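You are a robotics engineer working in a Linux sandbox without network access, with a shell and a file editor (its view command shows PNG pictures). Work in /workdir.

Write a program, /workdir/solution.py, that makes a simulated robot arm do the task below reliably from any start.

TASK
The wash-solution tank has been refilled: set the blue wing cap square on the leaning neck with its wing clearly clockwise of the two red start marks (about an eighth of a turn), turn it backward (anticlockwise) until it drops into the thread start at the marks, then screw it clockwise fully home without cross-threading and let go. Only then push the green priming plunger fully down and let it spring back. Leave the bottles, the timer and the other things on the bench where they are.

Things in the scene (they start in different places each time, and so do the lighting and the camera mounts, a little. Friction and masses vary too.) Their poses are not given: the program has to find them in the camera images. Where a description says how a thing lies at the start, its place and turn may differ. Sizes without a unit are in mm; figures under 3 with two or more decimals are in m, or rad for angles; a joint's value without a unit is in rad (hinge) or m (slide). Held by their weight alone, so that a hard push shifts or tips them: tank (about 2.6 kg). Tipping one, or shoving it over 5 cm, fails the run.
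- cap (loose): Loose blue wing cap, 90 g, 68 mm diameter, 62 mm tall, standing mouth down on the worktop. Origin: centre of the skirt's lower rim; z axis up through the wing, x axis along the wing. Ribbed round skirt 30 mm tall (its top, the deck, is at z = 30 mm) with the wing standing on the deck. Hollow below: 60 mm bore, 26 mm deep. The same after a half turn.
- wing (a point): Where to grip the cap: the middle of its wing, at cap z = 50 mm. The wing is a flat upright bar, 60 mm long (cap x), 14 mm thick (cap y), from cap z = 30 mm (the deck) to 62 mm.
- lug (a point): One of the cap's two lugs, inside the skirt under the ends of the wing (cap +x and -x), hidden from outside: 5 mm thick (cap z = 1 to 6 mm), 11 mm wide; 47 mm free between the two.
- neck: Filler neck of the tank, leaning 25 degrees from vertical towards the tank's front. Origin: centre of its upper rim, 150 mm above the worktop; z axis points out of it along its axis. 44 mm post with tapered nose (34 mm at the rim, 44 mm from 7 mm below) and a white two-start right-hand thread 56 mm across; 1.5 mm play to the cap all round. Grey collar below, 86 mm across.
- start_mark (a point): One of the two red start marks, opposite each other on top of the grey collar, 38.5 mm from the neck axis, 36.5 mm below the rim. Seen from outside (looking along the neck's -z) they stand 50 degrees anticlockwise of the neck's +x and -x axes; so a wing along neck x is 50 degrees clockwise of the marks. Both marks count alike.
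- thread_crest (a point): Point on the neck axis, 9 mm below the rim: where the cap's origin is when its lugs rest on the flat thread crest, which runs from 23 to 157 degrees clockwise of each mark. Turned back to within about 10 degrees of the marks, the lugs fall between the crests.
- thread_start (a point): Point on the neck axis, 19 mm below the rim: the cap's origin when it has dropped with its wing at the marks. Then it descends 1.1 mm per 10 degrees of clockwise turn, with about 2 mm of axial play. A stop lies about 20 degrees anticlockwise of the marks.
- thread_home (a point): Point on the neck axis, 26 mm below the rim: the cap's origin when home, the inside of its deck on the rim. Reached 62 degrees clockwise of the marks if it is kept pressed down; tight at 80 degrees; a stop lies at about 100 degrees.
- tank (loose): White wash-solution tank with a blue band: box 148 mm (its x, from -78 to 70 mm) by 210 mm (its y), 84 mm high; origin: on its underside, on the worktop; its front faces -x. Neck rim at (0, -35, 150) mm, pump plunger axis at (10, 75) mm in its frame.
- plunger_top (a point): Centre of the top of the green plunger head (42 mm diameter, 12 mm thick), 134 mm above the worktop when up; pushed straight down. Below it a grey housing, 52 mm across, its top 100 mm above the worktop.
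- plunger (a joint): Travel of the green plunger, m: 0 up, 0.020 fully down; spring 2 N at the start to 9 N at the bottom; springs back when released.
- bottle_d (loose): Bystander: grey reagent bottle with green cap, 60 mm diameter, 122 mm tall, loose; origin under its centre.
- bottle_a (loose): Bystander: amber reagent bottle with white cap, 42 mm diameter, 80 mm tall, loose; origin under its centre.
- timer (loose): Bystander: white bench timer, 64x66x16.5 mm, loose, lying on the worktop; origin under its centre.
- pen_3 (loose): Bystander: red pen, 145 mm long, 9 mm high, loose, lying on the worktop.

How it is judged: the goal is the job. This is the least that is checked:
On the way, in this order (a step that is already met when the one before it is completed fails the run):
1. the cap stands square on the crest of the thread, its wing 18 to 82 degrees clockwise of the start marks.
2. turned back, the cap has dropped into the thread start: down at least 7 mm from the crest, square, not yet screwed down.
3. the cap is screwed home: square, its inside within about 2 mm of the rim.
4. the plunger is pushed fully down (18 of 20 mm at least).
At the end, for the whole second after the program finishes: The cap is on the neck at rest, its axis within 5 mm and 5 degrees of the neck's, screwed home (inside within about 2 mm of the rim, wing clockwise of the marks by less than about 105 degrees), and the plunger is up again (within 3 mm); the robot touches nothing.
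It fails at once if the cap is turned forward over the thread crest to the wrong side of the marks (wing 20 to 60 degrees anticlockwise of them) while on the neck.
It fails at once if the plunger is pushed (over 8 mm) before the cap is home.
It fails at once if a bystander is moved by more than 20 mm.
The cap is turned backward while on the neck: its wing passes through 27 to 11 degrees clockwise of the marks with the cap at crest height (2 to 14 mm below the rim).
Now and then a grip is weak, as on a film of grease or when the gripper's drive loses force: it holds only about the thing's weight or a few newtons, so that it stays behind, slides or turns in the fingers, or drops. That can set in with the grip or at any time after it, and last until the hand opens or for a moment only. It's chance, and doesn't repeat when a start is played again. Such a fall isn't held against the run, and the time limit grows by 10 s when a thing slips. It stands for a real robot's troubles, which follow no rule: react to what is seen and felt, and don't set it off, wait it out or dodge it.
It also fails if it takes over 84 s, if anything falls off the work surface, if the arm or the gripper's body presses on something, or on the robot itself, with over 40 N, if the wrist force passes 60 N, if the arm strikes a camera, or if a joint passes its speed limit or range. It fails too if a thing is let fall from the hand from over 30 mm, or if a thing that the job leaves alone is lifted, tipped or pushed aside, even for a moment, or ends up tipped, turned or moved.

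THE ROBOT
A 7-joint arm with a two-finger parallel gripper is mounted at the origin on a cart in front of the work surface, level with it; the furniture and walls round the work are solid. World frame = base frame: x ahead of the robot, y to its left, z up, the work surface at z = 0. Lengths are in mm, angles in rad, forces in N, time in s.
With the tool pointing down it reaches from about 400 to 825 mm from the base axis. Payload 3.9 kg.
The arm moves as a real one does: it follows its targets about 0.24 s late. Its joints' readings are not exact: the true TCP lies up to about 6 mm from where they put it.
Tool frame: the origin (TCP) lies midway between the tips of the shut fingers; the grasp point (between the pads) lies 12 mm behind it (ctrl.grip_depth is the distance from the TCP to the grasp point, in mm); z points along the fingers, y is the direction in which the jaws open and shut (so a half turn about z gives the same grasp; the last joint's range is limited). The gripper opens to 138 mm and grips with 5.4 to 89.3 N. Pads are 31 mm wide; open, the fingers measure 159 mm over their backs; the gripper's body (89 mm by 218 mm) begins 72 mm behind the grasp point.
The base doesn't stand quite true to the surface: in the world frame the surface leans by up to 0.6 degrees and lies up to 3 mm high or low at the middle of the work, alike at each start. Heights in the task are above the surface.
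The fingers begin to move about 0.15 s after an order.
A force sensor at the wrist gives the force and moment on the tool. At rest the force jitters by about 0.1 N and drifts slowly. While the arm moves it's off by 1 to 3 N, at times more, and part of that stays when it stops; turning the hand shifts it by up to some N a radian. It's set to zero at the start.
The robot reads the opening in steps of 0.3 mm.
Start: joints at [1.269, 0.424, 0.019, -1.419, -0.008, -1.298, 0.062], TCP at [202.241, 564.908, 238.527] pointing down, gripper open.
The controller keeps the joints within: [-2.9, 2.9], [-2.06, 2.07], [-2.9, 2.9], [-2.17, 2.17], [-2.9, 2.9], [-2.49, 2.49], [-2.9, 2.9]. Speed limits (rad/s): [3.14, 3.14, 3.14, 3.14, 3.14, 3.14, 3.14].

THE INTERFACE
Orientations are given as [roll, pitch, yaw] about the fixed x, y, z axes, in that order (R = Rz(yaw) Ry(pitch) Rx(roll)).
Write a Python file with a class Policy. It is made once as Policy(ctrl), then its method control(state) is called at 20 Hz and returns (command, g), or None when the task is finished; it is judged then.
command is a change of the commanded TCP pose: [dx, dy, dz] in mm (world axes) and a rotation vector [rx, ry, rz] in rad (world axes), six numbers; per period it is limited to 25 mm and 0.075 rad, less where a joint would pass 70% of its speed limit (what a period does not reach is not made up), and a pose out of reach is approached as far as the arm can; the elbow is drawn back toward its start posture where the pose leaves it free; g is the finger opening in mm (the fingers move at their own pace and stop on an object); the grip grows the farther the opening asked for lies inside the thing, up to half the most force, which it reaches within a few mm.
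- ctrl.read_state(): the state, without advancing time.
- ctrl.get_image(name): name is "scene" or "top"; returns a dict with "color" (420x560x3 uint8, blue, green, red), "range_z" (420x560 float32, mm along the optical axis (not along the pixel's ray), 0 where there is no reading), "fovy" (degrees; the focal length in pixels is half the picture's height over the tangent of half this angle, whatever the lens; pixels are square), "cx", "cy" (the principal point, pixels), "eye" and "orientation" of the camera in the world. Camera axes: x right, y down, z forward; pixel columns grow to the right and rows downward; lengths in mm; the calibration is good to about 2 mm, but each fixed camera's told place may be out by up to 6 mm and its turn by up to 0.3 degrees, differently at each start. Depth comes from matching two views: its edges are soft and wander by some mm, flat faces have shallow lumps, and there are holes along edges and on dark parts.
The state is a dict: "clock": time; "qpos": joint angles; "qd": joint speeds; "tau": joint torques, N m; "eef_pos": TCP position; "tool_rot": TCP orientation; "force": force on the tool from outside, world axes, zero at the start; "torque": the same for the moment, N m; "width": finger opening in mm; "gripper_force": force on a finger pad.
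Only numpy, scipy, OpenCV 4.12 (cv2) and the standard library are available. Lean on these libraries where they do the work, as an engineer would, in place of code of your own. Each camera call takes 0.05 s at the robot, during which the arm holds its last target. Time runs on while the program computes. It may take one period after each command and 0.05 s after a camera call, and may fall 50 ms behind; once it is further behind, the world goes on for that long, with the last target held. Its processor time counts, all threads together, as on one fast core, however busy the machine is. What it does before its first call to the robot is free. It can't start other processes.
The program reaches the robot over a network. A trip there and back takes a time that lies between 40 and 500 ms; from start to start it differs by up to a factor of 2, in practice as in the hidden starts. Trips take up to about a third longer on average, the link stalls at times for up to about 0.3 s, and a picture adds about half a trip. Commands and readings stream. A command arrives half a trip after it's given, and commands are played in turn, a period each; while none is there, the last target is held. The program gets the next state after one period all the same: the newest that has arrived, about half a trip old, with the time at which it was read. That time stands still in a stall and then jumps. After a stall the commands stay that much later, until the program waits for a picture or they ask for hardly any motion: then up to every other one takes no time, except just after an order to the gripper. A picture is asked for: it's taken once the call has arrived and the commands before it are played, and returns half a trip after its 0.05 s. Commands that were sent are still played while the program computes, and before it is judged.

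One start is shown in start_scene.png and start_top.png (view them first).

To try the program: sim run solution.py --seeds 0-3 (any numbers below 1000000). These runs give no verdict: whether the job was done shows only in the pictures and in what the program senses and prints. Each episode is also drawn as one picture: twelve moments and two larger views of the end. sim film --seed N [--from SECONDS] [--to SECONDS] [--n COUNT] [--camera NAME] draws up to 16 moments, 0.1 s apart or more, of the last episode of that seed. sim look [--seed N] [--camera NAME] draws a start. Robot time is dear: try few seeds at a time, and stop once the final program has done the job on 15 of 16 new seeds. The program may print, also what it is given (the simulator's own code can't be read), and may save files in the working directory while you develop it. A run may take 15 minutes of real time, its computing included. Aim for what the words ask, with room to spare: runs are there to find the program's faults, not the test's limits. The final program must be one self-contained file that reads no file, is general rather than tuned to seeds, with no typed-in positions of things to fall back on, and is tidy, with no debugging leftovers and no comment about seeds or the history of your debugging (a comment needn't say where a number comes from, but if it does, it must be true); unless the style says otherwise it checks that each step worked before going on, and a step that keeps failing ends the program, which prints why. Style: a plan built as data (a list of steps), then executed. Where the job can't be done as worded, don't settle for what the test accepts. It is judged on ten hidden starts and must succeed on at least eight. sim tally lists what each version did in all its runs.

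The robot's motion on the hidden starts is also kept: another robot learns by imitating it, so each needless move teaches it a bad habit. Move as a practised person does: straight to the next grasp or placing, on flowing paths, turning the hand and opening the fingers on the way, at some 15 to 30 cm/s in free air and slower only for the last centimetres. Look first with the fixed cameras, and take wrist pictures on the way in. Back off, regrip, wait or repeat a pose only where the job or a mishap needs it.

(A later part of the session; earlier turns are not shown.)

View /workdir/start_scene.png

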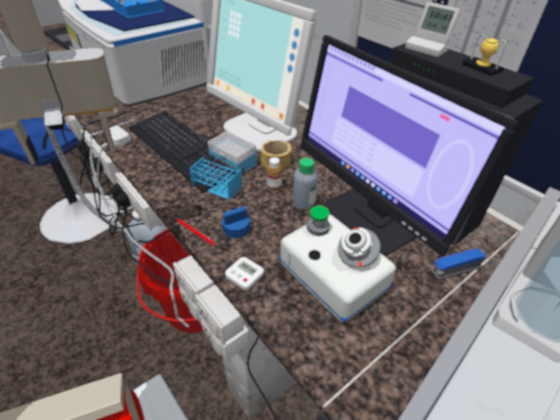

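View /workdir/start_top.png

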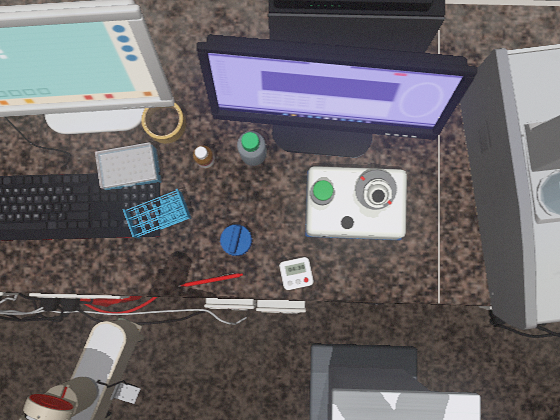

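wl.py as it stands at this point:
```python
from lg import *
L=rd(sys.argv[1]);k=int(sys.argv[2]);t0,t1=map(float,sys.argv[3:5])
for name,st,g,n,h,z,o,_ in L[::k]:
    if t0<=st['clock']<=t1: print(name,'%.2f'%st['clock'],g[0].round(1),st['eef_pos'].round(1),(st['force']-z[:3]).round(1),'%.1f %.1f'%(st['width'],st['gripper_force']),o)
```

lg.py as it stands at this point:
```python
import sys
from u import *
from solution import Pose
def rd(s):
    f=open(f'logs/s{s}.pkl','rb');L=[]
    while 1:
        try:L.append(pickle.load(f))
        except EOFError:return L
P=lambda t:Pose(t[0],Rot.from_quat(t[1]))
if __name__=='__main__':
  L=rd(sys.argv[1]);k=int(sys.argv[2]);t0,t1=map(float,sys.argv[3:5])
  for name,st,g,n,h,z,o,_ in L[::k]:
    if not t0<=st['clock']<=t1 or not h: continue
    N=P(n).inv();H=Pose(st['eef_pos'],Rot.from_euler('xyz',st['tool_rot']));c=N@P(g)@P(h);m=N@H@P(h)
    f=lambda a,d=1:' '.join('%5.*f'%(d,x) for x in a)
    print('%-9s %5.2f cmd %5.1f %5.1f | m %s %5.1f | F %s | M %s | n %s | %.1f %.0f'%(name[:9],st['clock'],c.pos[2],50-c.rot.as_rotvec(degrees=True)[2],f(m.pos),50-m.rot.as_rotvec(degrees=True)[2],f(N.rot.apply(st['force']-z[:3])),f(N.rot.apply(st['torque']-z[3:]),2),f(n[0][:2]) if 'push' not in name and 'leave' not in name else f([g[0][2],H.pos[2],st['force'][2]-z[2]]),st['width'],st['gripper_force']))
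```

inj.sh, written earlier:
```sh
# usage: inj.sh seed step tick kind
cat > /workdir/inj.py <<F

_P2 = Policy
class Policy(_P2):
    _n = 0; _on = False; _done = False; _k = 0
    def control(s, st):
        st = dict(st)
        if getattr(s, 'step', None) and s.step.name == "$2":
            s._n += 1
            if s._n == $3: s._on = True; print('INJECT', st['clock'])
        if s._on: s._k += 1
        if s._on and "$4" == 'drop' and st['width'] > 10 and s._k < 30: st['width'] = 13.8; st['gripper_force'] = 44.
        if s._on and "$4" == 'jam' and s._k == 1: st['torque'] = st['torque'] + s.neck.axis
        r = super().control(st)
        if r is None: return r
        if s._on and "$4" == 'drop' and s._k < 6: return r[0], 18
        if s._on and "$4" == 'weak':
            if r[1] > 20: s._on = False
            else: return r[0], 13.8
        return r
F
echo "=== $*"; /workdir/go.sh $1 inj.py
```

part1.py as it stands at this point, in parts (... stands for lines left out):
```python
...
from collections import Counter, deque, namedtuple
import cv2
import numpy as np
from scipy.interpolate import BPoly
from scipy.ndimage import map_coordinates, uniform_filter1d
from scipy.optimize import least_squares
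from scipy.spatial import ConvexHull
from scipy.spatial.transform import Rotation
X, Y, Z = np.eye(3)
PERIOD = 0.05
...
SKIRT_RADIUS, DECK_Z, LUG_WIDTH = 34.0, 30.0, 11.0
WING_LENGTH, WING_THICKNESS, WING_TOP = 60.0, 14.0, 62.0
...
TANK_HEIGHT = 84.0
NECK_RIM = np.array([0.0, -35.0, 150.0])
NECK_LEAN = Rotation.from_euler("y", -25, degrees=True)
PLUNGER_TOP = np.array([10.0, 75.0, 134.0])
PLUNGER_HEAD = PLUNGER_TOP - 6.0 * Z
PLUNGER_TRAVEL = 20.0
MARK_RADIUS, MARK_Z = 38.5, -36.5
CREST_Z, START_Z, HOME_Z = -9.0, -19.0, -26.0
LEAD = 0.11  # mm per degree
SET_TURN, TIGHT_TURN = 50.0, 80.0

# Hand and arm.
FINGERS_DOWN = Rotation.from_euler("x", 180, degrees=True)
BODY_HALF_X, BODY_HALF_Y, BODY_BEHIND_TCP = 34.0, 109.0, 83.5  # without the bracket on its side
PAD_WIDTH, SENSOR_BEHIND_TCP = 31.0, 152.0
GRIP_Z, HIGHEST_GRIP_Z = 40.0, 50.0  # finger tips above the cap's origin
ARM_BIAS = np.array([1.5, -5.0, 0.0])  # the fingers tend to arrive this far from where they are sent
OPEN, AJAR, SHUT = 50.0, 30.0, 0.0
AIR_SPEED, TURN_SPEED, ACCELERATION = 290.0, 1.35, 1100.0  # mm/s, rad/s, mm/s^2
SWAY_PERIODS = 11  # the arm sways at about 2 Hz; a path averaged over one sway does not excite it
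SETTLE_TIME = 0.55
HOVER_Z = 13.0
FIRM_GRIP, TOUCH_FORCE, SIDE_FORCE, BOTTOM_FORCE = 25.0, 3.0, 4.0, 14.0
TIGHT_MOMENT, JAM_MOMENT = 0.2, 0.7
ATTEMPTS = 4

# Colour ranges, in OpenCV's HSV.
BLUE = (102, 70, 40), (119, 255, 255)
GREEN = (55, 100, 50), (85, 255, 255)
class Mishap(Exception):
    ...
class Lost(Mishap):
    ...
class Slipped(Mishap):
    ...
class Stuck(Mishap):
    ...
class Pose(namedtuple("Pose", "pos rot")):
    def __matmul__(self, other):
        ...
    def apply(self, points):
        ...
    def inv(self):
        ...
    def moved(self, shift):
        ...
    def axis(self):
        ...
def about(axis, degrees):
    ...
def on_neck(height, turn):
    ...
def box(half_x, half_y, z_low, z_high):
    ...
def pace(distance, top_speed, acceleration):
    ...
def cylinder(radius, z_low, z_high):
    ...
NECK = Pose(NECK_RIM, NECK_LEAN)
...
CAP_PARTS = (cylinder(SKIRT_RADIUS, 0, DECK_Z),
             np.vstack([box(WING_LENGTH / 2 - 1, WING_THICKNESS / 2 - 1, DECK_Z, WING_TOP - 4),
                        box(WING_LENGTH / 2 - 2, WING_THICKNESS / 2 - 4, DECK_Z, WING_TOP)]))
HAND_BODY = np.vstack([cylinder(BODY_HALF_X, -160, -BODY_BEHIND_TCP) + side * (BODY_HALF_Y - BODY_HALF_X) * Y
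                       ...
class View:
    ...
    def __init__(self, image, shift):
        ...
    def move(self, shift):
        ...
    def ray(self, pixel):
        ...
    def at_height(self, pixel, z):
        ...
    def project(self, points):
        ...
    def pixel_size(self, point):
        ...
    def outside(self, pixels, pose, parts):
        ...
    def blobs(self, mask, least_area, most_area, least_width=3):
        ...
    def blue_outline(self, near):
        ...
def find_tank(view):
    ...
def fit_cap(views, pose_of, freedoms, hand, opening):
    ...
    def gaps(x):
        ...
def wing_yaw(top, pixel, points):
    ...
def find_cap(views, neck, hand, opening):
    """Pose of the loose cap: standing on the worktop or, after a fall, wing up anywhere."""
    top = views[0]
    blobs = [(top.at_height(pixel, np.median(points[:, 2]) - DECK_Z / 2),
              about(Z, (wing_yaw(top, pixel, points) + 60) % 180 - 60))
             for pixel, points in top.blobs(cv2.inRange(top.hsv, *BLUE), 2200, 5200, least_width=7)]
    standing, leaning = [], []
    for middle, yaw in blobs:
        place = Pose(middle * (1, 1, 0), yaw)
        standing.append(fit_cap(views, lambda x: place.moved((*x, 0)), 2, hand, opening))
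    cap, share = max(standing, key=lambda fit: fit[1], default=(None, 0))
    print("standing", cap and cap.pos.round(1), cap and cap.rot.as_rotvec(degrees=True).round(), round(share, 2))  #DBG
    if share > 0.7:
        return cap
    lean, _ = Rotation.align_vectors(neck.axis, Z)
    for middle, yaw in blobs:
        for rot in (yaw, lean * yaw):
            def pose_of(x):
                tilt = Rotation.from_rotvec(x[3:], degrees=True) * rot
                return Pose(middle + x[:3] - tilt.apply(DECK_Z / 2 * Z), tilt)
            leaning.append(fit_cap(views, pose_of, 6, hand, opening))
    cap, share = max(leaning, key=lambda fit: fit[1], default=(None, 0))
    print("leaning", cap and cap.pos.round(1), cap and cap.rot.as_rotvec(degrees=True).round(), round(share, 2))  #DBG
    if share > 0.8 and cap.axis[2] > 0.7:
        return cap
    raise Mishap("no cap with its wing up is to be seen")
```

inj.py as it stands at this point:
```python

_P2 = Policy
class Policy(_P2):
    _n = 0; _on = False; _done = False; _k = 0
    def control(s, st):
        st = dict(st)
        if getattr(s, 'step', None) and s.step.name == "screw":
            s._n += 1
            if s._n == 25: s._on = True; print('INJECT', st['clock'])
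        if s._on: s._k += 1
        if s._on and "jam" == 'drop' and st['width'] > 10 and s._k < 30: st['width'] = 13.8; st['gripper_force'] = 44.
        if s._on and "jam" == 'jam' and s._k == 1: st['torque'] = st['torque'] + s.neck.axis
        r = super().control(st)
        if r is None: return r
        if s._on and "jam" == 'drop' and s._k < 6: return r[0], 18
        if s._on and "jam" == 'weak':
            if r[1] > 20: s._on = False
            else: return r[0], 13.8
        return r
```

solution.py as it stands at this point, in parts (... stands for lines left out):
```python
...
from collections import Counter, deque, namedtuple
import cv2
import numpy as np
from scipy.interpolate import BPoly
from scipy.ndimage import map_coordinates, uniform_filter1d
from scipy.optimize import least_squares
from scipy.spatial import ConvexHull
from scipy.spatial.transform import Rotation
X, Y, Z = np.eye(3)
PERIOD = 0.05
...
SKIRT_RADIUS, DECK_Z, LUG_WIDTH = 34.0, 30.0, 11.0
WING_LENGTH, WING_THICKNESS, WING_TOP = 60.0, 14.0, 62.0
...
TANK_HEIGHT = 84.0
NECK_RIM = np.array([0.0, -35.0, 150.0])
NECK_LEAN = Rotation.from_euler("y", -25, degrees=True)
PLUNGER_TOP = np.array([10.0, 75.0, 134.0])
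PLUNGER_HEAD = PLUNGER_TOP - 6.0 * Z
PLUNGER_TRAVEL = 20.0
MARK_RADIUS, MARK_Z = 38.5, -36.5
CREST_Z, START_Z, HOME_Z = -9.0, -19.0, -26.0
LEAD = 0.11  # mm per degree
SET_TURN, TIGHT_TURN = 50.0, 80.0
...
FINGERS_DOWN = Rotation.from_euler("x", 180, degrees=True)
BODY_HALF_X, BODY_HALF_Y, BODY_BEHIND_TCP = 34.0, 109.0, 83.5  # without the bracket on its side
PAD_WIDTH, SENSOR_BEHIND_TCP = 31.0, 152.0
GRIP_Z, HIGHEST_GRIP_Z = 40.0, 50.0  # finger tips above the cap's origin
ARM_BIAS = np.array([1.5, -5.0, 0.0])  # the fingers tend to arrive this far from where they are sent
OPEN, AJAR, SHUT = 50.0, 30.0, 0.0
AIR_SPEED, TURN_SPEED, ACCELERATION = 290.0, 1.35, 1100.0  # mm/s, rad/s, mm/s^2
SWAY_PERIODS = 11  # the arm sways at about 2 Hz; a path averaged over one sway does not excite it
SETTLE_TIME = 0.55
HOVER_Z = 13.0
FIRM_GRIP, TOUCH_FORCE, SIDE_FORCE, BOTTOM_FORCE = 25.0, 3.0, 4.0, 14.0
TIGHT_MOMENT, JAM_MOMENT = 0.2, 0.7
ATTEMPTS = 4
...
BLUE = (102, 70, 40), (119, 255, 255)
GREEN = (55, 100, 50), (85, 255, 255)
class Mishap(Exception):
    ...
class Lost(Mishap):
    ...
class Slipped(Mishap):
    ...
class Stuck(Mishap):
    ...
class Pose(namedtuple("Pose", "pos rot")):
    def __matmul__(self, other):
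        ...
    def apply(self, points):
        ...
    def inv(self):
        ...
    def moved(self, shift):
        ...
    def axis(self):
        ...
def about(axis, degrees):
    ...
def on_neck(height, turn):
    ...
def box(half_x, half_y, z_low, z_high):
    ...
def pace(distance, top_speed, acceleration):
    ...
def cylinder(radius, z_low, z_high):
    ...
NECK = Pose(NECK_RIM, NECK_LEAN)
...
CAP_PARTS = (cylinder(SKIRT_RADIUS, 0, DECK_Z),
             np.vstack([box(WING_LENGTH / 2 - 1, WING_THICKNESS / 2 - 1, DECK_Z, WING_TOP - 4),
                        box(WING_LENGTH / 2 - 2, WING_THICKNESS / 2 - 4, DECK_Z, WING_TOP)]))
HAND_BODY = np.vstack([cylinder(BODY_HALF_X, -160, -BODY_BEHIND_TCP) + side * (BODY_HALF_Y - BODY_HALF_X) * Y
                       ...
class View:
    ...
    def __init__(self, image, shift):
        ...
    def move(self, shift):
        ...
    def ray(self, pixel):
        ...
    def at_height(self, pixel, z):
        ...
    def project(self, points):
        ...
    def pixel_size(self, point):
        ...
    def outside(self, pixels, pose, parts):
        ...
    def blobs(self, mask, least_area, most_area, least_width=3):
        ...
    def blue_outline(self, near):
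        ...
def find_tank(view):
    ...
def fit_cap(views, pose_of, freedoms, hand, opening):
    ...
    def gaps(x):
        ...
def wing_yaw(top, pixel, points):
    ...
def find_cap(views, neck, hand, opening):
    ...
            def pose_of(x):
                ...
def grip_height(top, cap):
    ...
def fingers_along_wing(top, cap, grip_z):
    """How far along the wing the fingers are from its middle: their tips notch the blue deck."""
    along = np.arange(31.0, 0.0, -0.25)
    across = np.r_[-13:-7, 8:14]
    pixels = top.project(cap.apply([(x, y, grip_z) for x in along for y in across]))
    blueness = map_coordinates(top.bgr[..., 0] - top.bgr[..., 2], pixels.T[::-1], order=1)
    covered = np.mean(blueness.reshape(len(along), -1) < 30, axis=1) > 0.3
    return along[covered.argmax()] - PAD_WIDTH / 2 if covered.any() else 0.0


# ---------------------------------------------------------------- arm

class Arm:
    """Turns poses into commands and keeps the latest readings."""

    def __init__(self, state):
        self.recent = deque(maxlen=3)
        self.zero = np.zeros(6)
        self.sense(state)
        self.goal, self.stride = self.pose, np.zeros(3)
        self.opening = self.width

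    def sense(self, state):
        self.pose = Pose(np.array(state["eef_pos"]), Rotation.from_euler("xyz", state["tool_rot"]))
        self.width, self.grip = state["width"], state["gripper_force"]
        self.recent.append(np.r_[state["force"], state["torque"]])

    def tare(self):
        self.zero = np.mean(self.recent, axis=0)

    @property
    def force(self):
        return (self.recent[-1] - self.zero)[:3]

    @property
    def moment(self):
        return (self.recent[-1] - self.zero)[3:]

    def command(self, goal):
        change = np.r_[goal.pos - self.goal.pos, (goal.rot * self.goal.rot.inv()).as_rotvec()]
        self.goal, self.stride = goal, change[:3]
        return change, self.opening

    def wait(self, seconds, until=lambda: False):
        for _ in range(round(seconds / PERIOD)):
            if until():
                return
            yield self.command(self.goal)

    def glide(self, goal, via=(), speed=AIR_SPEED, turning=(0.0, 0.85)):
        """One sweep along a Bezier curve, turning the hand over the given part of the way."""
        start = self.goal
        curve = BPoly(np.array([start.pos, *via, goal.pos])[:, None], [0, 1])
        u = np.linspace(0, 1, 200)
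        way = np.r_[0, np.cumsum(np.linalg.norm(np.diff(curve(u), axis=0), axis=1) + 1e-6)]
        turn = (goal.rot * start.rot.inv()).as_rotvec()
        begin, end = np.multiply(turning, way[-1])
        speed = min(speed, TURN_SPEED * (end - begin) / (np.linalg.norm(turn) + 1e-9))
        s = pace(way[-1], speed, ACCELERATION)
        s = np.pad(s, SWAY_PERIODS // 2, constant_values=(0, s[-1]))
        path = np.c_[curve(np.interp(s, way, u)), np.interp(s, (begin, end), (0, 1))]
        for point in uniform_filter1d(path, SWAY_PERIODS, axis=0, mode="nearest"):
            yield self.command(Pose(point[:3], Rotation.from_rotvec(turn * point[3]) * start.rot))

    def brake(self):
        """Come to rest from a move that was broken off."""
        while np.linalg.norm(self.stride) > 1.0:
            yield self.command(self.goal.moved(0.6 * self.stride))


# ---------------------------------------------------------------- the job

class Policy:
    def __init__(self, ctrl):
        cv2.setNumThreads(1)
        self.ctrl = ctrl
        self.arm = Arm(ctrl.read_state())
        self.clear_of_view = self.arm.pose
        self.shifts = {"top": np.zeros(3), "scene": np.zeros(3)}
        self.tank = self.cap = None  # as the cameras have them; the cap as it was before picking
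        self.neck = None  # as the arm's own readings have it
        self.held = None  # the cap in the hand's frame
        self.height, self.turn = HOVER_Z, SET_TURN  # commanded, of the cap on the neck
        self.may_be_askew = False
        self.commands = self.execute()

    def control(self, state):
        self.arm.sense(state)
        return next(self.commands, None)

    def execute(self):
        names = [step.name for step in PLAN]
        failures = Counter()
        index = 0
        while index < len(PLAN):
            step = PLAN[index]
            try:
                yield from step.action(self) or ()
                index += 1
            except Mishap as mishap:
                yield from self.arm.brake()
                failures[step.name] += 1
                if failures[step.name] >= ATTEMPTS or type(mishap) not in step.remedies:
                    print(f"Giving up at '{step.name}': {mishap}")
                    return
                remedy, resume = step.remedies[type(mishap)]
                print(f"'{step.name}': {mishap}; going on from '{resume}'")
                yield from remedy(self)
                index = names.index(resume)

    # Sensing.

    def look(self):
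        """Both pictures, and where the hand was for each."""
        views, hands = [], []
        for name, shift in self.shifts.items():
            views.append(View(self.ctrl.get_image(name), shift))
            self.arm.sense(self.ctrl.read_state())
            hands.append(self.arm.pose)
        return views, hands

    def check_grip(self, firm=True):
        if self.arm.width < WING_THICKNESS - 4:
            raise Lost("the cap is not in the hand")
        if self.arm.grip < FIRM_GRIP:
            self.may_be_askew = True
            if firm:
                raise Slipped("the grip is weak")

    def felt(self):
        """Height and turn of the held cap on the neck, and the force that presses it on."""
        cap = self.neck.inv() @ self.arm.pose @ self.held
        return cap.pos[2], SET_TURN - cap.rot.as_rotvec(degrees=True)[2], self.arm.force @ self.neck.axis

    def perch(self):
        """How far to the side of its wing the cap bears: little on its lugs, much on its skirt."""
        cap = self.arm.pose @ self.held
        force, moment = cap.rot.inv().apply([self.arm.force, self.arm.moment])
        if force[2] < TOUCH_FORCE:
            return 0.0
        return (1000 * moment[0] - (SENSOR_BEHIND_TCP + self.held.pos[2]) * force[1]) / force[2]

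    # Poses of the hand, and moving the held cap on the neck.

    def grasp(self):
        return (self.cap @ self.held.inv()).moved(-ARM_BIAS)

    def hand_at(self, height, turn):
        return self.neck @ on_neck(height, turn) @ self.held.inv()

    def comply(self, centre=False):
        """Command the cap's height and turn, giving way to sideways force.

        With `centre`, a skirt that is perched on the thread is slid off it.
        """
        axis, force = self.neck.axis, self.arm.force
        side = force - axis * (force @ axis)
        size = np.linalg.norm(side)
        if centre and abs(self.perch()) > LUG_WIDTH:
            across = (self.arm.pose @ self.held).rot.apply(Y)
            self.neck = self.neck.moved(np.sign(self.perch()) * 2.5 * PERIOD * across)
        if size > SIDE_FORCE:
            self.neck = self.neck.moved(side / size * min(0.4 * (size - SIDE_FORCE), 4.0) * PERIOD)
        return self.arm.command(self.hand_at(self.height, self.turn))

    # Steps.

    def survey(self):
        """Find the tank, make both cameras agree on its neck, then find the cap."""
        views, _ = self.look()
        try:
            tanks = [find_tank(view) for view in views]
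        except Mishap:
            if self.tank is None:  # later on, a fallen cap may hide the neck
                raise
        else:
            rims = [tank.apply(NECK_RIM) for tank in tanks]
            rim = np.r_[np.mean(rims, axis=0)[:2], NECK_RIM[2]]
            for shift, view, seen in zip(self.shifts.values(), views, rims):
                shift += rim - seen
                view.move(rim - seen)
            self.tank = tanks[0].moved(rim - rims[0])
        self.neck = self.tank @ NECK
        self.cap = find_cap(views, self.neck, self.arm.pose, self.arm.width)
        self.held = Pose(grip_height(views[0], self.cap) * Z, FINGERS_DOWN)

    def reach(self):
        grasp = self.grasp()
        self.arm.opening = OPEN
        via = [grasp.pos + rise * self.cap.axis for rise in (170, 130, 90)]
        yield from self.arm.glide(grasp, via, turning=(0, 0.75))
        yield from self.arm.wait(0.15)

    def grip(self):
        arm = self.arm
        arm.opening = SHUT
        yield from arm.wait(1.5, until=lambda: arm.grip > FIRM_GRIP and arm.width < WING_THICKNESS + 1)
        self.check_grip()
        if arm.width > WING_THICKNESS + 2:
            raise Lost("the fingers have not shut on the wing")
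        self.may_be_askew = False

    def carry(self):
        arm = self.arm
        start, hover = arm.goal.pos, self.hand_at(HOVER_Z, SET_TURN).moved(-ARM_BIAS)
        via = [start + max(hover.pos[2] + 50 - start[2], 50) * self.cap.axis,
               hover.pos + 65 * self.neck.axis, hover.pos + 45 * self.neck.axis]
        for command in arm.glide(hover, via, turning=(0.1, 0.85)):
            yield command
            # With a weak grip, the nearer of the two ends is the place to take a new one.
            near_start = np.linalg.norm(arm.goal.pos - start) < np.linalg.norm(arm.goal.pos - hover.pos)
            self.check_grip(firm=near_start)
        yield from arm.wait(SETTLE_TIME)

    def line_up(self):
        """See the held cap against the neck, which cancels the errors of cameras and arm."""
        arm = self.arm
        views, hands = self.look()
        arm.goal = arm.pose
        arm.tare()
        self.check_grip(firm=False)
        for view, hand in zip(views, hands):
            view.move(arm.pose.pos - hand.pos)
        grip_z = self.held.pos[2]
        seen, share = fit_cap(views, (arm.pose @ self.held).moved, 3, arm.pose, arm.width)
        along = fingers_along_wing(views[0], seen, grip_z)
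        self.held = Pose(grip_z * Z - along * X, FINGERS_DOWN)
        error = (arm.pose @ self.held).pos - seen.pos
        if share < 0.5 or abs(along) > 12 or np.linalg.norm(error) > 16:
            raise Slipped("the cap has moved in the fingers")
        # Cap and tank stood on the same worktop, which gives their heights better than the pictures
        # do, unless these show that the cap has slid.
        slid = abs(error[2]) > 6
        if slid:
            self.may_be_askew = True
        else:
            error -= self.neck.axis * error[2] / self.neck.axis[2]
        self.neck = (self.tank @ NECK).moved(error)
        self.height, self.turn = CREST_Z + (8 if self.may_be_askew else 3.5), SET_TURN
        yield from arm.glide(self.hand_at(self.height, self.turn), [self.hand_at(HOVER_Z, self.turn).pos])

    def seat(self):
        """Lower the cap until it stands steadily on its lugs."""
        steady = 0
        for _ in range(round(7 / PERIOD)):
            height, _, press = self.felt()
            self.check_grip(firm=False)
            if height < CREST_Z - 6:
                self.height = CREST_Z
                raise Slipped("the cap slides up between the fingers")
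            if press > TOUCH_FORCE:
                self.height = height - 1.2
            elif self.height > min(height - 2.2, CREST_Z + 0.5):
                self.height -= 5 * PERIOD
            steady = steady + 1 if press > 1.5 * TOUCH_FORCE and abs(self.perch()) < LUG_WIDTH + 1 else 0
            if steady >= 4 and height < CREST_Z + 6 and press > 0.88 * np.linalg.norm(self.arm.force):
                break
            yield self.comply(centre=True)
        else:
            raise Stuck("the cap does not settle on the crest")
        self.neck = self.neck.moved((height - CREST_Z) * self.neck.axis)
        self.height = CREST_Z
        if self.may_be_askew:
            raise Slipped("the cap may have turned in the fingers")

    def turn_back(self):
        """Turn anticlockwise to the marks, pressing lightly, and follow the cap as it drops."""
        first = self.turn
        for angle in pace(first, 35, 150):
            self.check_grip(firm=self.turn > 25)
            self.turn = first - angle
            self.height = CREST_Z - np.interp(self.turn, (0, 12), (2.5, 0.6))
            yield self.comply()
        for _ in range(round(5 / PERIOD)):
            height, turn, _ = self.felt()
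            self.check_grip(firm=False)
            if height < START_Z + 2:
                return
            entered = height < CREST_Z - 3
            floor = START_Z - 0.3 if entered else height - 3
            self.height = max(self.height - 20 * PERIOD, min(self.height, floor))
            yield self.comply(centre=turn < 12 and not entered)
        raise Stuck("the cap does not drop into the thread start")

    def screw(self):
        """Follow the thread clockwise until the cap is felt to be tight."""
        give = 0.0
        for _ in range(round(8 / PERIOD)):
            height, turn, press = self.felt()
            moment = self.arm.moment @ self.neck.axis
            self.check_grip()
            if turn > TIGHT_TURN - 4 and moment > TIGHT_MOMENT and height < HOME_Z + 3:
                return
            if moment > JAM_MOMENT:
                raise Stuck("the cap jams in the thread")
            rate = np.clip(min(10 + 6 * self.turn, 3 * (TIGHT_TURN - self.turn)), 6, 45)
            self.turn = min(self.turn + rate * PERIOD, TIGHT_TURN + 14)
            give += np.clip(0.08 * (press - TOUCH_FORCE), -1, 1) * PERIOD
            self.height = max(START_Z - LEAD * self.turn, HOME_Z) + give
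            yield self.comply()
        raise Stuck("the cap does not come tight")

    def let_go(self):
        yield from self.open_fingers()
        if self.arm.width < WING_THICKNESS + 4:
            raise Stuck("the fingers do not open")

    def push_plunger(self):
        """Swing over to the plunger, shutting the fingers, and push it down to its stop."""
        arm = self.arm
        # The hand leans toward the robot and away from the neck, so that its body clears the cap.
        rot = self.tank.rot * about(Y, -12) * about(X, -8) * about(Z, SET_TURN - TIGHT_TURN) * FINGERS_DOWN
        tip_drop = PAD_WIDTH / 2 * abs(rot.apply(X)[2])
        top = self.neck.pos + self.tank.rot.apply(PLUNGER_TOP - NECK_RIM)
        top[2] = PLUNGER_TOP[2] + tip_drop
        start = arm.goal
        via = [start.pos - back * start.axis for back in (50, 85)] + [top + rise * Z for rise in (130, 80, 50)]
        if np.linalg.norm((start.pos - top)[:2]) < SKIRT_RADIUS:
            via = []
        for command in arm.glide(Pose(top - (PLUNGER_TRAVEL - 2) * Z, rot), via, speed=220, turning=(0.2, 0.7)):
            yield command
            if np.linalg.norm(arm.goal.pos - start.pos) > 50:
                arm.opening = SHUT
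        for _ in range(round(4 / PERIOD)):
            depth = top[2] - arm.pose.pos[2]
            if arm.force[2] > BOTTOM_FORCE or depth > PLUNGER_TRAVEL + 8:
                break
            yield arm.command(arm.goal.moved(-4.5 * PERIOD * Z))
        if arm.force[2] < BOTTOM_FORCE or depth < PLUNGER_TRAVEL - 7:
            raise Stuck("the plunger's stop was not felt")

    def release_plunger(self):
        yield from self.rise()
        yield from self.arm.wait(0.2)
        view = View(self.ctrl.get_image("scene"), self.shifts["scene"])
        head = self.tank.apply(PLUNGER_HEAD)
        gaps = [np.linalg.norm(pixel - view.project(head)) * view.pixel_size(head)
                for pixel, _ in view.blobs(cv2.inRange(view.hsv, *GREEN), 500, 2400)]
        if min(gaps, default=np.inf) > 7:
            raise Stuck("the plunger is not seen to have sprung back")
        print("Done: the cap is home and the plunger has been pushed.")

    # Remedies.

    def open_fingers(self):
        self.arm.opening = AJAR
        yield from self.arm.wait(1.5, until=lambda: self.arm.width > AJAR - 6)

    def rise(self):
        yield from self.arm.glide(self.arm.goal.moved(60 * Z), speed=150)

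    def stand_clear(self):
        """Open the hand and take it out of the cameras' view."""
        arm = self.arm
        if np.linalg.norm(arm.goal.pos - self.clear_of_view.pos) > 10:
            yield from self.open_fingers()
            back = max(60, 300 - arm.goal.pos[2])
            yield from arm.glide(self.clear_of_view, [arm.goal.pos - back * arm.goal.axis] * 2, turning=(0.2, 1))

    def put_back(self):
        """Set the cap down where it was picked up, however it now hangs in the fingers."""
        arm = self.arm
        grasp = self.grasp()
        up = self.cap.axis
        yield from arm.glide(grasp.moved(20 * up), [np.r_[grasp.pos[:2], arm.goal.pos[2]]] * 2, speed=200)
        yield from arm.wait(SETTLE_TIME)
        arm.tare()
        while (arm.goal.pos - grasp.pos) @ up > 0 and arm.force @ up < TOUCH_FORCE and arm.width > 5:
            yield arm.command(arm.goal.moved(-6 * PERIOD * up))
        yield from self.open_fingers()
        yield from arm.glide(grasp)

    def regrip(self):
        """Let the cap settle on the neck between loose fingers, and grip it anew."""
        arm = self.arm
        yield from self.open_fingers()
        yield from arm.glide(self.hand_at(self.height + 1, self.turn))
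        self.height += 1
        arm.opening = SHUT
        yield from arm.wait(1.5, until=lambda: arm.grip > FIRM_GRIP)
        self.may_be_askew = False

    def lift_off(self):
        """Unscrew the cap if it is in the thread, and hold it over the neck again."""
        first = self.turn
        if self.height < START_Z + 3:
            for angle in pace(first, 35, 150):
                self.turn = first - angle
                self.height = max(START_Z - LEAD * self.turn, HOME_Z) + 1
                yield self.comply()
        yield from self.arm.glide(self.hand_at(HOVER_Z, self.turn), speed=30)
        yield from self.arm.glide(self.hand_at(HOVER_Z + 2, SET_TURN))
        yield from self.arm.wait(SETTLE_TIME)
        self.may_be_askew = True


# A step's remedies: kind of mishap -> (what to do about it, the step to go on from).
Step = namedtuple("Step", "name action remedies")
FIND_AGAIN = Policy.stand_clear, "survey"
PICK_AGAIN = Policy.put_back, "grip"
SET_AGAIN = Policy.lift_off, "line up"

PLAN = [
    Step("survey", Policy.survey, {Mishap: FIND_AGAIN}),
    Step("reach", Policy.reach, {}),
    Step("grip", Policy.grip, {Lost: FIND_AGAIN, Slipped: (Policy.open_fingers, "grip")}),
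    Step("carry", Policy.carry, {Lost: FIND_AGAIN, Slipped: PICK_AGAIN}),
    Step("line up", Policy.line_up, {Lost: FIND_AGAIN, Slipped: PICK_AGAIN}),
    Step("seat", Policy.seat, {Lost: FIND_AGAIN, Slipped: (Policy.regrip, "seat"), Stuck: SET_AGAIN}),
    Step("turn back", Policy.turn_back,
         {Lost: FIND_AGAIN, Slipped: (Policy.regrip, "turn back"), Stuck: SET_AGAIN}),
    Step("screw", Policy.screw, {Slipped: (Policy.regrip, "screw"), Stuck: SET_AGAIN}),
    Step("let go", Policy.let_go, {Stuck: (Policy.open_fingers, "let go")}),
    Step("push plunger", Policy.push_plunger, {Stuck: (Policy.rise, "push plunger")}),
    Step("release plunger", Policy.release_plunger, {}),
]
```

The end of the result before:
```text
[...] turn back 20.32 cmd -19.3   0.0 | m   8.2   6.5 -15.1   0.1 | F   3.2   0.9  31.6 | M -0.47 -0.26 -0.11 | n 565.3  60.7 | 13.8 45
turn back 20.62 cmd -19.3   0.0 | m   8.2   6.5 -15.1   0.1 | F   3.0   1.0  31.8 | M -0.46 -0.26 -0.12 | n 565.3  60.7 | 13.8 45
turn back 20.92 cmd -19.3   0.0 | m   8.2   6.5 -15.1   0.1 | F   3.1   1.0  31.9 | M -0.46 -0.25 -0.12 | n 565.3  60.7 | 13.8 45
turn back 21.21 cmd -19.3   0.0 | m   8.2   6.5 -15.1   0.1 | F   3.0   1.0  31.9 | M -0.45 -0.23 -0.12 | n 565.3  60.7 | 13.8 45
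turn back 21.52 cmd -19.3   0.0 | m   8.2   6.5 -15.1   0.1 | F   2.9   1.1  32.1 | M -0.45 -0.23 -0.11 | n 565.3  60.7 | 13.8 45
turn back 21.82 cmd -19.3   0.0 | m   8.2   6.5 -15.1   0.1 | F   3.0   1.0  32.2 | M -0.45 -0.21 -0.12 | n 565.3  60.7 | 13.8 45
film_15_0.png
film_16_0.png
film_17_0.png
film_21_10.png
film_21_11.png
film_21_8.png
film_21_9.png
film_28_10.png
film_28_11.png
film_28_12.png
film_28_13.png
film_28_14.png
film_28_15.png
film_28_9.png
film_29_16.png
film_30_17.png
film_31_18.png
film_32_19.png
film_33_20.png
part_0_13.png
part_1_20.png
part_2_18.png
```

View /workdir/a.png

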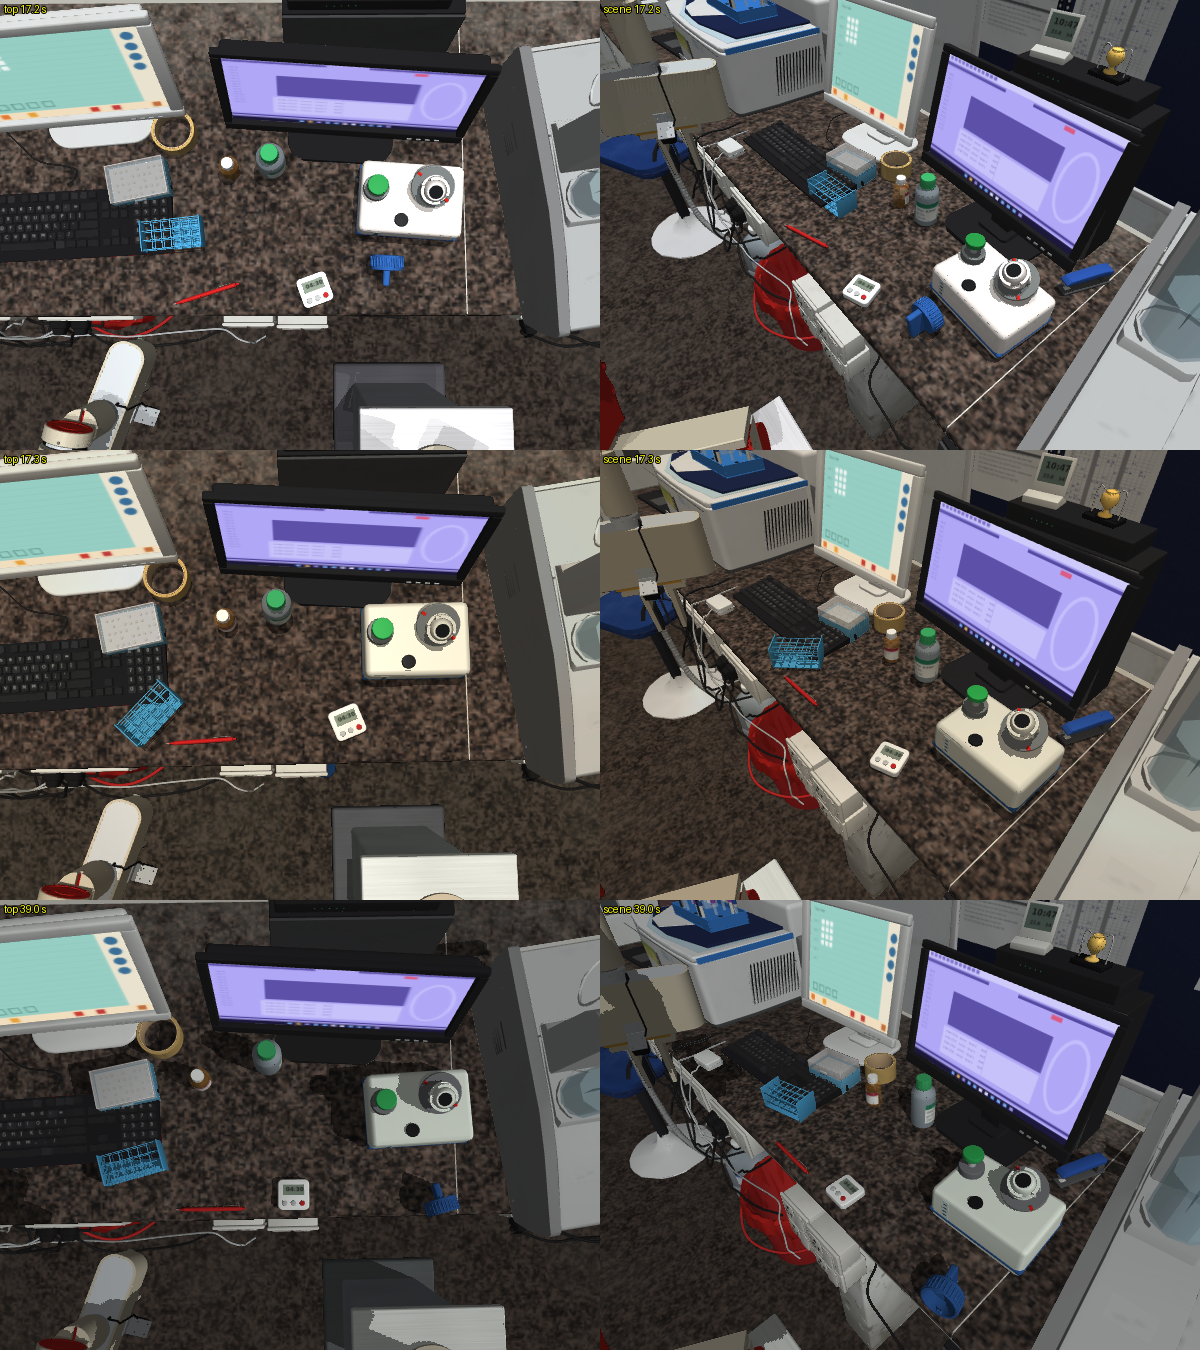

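```bash
cd /workdir; python3 wl.py 18 1 35.4 36.4; python3 - <<'E'
s=open('part1.py').read()
s=s.replace("if share > 0.7:","if share > 0.6:").replace("HOVER_Z = 13.0","HOVER_Z = 13.0\nSEEN_HIGH = 3.0  # the pictures tend to put the half-hidden cap this much too high")
open('part1.py','w').write(s)
s=open('part2.py').read()
def rep(a,b,t):
    global s
    i=s.index(a);j=s.index(b,i);s=s[:i]+t+s[j:]
rep("        if self.arm.grip < FIRM_GRIP:","    def felt",'''        if firm and self.arm.grip < FIRM_GRIP:
            raise Slipped("the grip is weak")

''')
rep("        for command in arm.glide(hover","            yield command",'''        from_neck = np.linalg.norm(start - hover.pos) < 80  # then it must be out before it turns
        for command in arm.glide(hover, via, turning=(0.4 if from_neck else 0.1, 0.85)):
''')
rep("        grip_z = self.held.pos[2]","    def turn_back",'''        seen, share = fit_cap(views, (arm.pose @ self.held).moved, 3, arm.pose, arm.width)

        def hold_at(grip_z):
            self.held = Pose(grip_z * Z - fingers_along_wing(views[0], seen, grip_z) * X, FINGERS_DOWN)
            return (arm.pose @ self.held).pos - seen.pos

        # Cap and tank stood on the same worktop, which gives their heights better than the pictures
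        # do, unless these show that the cap has slid.
        error = hold_at(self.held.pos[2])
        slid = error[2] + SEEN_HIGH
        print("sight", round(share, 2), "along", -self.held.pos[0], "err", self.neck.rot.inv().apply(error).round(1), "slid", slid.round(1))  #DBG
        if abs(slid) > 4.5:
            error = hold_at(self.held.pos[2] + slid)
        if share < 0.5 or abs(self.held.pos[0]) > 9.5 or abs(slid) > 18:
            raise Slipped("the cap has moved in the fingers")
        self.neck = (self.tank @ NECK).moved(error - self.neck.axis * error[2] / self.neck.axis[2])
        self.height, self.turn = CREST_Z + 3 + np.clip(slid, 0, 3), SET_TURN
        yield from arm.glide(self.hand_at(self.height, self.turn), [self.hand_at(HOVER_Z, self.turn).pos])

    def seat(self):
        """Lower the cap until it stands steadily on its lugs.

        Let go here it would topple off, so a weak grip is kept: the fingers slide down to the deck.
        """
        steady = 0
        for _ in range(round(9 / PERIOD)):
            height, _, press = self.felt()
            self.check_grip(firm=False)
            if press > TOUCH_FORCE:
                self.height = height - (1.2 if press > SEATED_FORCE else 1.8)
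            elif self.height > min(height - 2.2, CREST_Z + 0.5):
                self.height -= 5 * PERIOD
            square = press > 0.88 * np.linalg.norm(self.arm.force) and abs(self.perch()) < LUG_WIDTH + 1
            steady = steady + 1 if press > SEATED_FORCE and square else 0
            if steady >= 4 and height < CREST_Z + 6:
                break
            yield self.comply(centre=True)
        else:
            raise Stuck("the cap does not settle on the crest")
        print("crest %.1f" % height, "moved", self.neck.rot.inv().apply(self.neck.pos - (self.tank @ NECK).pos).round(1), self.ctrl.read_state()["clock"])  #DBG
        deeper = CREST_Z - height
        if deeper > 5:
            self.held = self.held.moved(-deeper * Z)
        else:
            self.neck = self.neck.moved(-deeper * self.neck.axis)

''')
rep("        first = self.turn\n","            self.height = CREST_Z - np.interp",'''        for angle in pace(SET_TURN, 35, 150):
            self.check_grip(firm=False)
            self.turn = SET_TURN - angle
''')
s=s.replace("START_Z - 0.3 if","START_Z - 0.8 if").replace("        give = 0.0\n","        give = -0.3\n")
s=s.replace("            self.check_grip()\n            if turn > TIGHT","            self.check_grip(firm=self.turn > CAPTIVE_TURN)\n            if turn > TIGHT")
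s=s.replace("height < HOME_Z + 3:","height < HOME_Z + 4:")
rep("    def put_back","# A step's remedies",'''    def put_back(self):
        """Set the cap down where it was picked up, however it now hangs, ready for a new grip."""
        arm = self.arm
        start, place, up = arm.goal.pos, self.grasp(), self.cap.axis
        arc = start + min(0.3 * np.linalg.norm((start - place.pos)[:2]), 70) * Z
        yield from arm.glide(place.moved(16 * up), [arc, np.r_[place.pos[:2], arc[2]]], speed=200)
        yield from arm.wait(SETTLE_TIME)
        arm.tare()
        while (arm.goal.pos - place.pos) @ up > 0 and arm.force @ up < TOUCH_FORCE and arm.width > 5:
            yield arm.command(arm.goal.moved(-6 * PERIOD * up))
        if arm.width < WING_THICKNESS - 4:
            raise Lost("the cap is not in the hand")
        yield from self.open_fingers()
        self.held = Pose(self.grip_z * Z, FINGERS_DOWN)
        yield from arm.glide(self.grasp())

    def regrip(self):
        """Open and shut the fingers while the thread holds the cap."""
        arm = self.arm
        yield from self.open_fingers()
        arm.opening = SHUT
        yield from arm.wait(1.5, until=lambda: arm.grip > FIRM_GRIP)

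    def take_off(self):
        """Unscrew the cap if it is in the thread, lift it off and stand it square on the worktop."""
        first = self.turn
        if self.height < START_Z + 3:
            for angle in pace(first, 35, 150):
                self.turn = first - angle
                self.height = thread_height(self.turn) + 1
                yield self.comply()
        yield from self.arm.glide(self.hand_at(HOVER_Z, self.turn), speed=30)
        yield from self.put_back()


''')
s=s.replace('''            raise Stuck("the cap does not settle on the crest")''','''            self.height = CREST_Z
            raise Stuck("the cap does not settle on the crest")''')
s=s.replace("max(START_Z - LEAD * self.turn, HOME_Z)","thread_height(self.turn)")
s=s.replace("        self.may_be_askew = False\n","")
s=s.replace('SET_AGAIN = Policy.lift_off, "line up"','START_AGAIN = Policy.take_off, "grip"').replace("SET_AGAIN","START_AGAIN")
s=s.replace('Slipped: (Policy.regrip, "seat"), ','').replace('''turn_back,
         {Lost: FIND_AGAIN, Slipped: (Policy.regrip, "turn back"), ''','turn_back, {Lost: FIND_AGAIN, ')
s=s.replace('''Policy.screw, {Slipped''','''Policy.screw, {Lost: FIND_AGAIN, Slipped''')
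s=s.replace("        self.held = Pose(grip_height(views[0], self.cap) * Z, FINGERS_DOWN)","        self.grip_z = grip_height(views[0], self.cap)\n        self.held = Pose(self.grip_z * Z, FINGERS_DOWN)")
s=s.replace("        self.held = None  #","        self.grip_z = GRIP_Z\n        self.held = None  #")
s=s.replace('''        if arm.width < WING_THICKNESS - 4:
            raise Lost("the cap is not in the hand")
        yield from self.open''','''        self.check_grip(firm=False)
        yield from self.open''')
rep("    def execute","    # Sensing.",'''    def execute(self):
        """Run the plan. A mishap during a remedy counts as another one of the same step."""
        names = [step.name for step in PLAN]
        failures = Counter()
        index = 0
        while index < len(PLAN):
            step = PLAN[index]
            self.step = step  #DBG
            action, index = step.action, index + 1
            while action:
                try:
                    yield from action(self) or ()
                    action = None
                except Mishap as mishap:
                    yield from self.arm.brake()
                    failures[step.name] += 1
                    if failures[step.name] >= ATTEMPTS or type(mishap) not in step.remedies:
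                        print(f"Giving up at '{step.name}': {mishap}")
                        return
                    action, resume = step.remedies[type(mishap)]
                    index = names.index(resume)
                    print(f"'{step.name}': {mishap}; going on from '{resume}'")
                    print("   at", self.ctrl.read_state()["clock"])  #DBG

''')
open('part2.py','w').write(s)
s=open('part1.py').read()
s=s.replace("FIRM_GRIP, TOUCH_FORCE, SIDE_FORCE, BOTTOM_FORCE = 25.0, 3.0, 4.0, 14.0","FIRM_GRIP = 25.0\nTOUCH_FORCE, SEATED_FORCE, SIDE_FORCE, BOTTOM_FORCE = 3.0, 5.0, 4.0, 14.0")
s=s.replace("SET_TURN, TIGHT_TURN = 50.0, 80.0","SET_TURN, CAPTIVE_TURN, TIGHT_TURN = 50.0, 30.0, 80.0")
s=s.replace("def box(",'''def thread_height(turn):
    """Height of the cap that is pressed down in the thread."""
    return max(START_Z - LEAD * turn, HOME_Z)


def box(''')
open('part1.py','w').write(s)
E
sed -i 's/return r\[0\], 13.8/return r[0], 13.98/' inj.sh
bash inj.sh 21 "line up" 2 weak; bash inj.sh 22 screw 25 jam;  bash inj.sh 23 carry 7 drop
python3 -c "
from lg import *
import glob
for s in range(8,24):
    L=rd(s);print(s,'q4 %.3f'%min(l[1]['qpos'][3] for l in L),L[-1][3][0].round())"
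```

```text
line up 35.41 [548.3 463.8  40. ] [548.2 464.2  39.2] [ 0.2 -0.1  1.2] 30.1 0.0 30.0
line up 35.48 [548.3 463.8  40. ] [548.2 464.2  39.1] [ 0.  -0.   1.2] 30.1 0.0 30.0
grip 35.52 [548.3 463.8  40. ] [548.2 464.3  39.2] [ 0.2 -0.   1.4] 30.1 0.0 0.0
grip 35.59 [548.3 463.8  40. ] [548.2 464.2  39.1] [ 0.1 -0.1  0.9] 30.1 0.0 0.0
grip 35.63 [548.3 463.8  40. ] [548.2 464.3  39.1] [0. 0. 1.] 30.1 0.0 0.0
grip 35.67 [548.3 463.8  40. ] [548.3 464.3  39.2] [0.  0.  1.2] 30.1 0.0 0.0
grip 35.73 [548.3 463.8  40. ] [548.3 464.3  39.1] [0.1 0.2 1.1] 30.1 0.0 0.0
grip 35.78 [548.3 463.8  40. ] [548.3 464.3  39.1] [ 0.1 -0.   1. ] 30.1 0.0 0.0
grip 35.83 [548.3 463.8  40. ] [548.4 464.4  39.1] [0.1 0.2 1.3] 30.1 0.0 0.0
grip 35.89 [548.3 463.8  40. ] [548.3 464.4  39. ] [0.2 0.2 1.3] 30.1 0.0 0.0
grip 35.94 [548.3 463.8  40. ] [548.3 464.4  39. ] [0.8 0.7 1.3] 29.6 0.0 0.0
grip 35.98 [548.3 463.8  40. ] [547.9 464.   38.8] [0.1 0.1 1.3] 24.2 0.0 0.0
grip 36.02 [548.3 463.8  40. ] [547.7 463.8  38.5] [-0.1 -0.2  1. ] 15.3 0.6 0.0
carry 36.08 [548.3 463.8  40.2] [547.9 464.   38.9] [0.4 0.2 1.9] 13.8 44.5 0.0
carry 36.13 [548.3 463.7  40.9] [547.9 463.9  38.7] [0.  0.8 1.6] 13.8 44.5 0.0
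carry 36.19 [548.3 463.7  42.2] [547.7 463.8  38.6] [-0.3 -0.3  3. ] 13.8 44.6 0.0
carry 36.24 [548.3 463.6  43. ] [547.8 463.9  38.7] [0.4 0.2 1.3] 14.0 15.4 0.0
carry 36.28 [548.3 463.6  43.1] [547.8 463.8  38.6] [0.2 0.2 1.5] 14.0 10.5 0.0
carry 36.34 [548.3 463.7  43.6] [547.8 463.8  38.6] [-0.1  0.3  1.4] 14.0 9.7 0.0
carry 36.39 [548.3 463.7  44.5] [547.8 463.8  38.6] [-0.2  0.   1.2] 14.0 9.7 0.0
=== 21 line up 2 weak
seed 21: ran (31.47 s, 0.08 s of it while the program computed)
  peaks : {'wrist_N': 29.85, 'joint_speed': 0.24}
    standing [555.  313.6   0. ] [ 0.  0. 40.] 0.99
    neck [583. -23. 150.] -6.0 grip z 40.0
    sight 1.0 along 3.5 err [-0.6  1.6 -3.4] slid -0.4
    INJECT 8.8417
    crest -19.7 moved [-0.6  1.6  0.3] 16.775
    dropped 19.6833
    'screw': the grip is weak; going on from 'screw'
       at 20.5417
    tight h -25.2 turn 77.6 cmd 81.5 M 0.21 23.675
    plunger 21.7 28.15
    head [203.3   2.6]
    Done: the cap is home and the plunger has been pushed.
seed 21 drawn, picture: /workdir/pics/film_34_21.png
1 run
=== 22 screw 25 jam
seed 22: ran (46.95 s, 0.07 s of it while the program computed)
  peaks : {'wrist_N': 33.07, 'joint_speed': 0.54}
    standing [476.3 372.7   0. ] [ -0.  -0. -58.] 1.0
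    neck [524. -49. 150.] 4.0 grip z 40.0
    sight 0.72 along 1.0 err [ 3.7  3.2 -8.9] slid -3.5
    crest -12.3 moved [ 3.7  3.3 -1.7] 11.3833
    dropped 14.1083
    INJECT 15.3583
    'screw': the cap jams in the thread; going on from 'grip'
       at 15.3583
    sight 0.89 along -0.0 err [ 3.6  3.6 -7.4] slid -2.2
    crest -10.9 moved [ 3.6  3.7 -1.7] 33.8333
    dropped 36.5417
    tight h -26.4 turn 78.7 cmd 82.4 M 0.23 39.5
    plunger 22.1 43.7417
    head [198.3   1. ]
    Done: the cap is home and the plunger has been pushed.
seed 22 drawn, picture: /workdir/pics/film_35_22.png
1 run
=== 23 carry 7 drop
seed 23: ran (38.5 s, 0.16 s of it while the program computed)
  peaks : {'wrist_N': 31.19, 'joint_speed': 0.26}
    standing [482.  360.2   0. ] [ 0.  0. 62.] 1.0
    neck [555.  49. 150.] 14.0 grip z 40.0
    INJECT 4.4583
    'carry': the cap is not in the hand; going on from 'survey'
       at 5.5167
    standing [481.8 352.6   0. ] [ 0.  0. 58.] 0.99
    neck [555.  49. 150.] 14.0 grip z 40.0
    'carry': the grip is weak; going on from 'grip'
       at 13.65
    sight 0.91 along -0.0 err [ 2.   5.1 -4. ] slid 0.2
    crest -9.0 moved [ 2.   5.2 -0.9] 25.5333
    dropped 28.325
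    tight h -26.6 turn 76.7 cmd 80.9 M 0.24 31.0333
    plunger 21.7 35.275
    head [2.4]
    Done: the cap is home and the plunger has been pushed.
seed 23 drawn, picture: /workdir/pics/film_36_23.png
1 run
8 q4 -2.089 [531.  74. 150.]
9 q4 -2.062 [550.  61. 150.]
10 q4 -2.074 [538.  -8. 151.]
11 q4 -2.062 [545.   2. 150.]
12 q4 -2.107 [523.  39. 149.]
13 q4 -1.998 [579.   3. 151.]
14 q4 -2.003 [570.  -2. 151.]
15 q4 -2.032 [559.  94. 150.]
16 q4 -2.002 [578.  18. 150.]
17 q4 -1.986 [587.  12. 150.]
18 q4 -2.037 [568.  61. 148.]
19 q4 -2.035 [561.  11. 150.]
20 q4 -2.045 [564. -23. 150.]
21 q4 -2.007 [582. -21. 150.]
22 q4 -2.087 [529. -45. 148.]
23 q4 -2.033 [556.  54. 150.]
```

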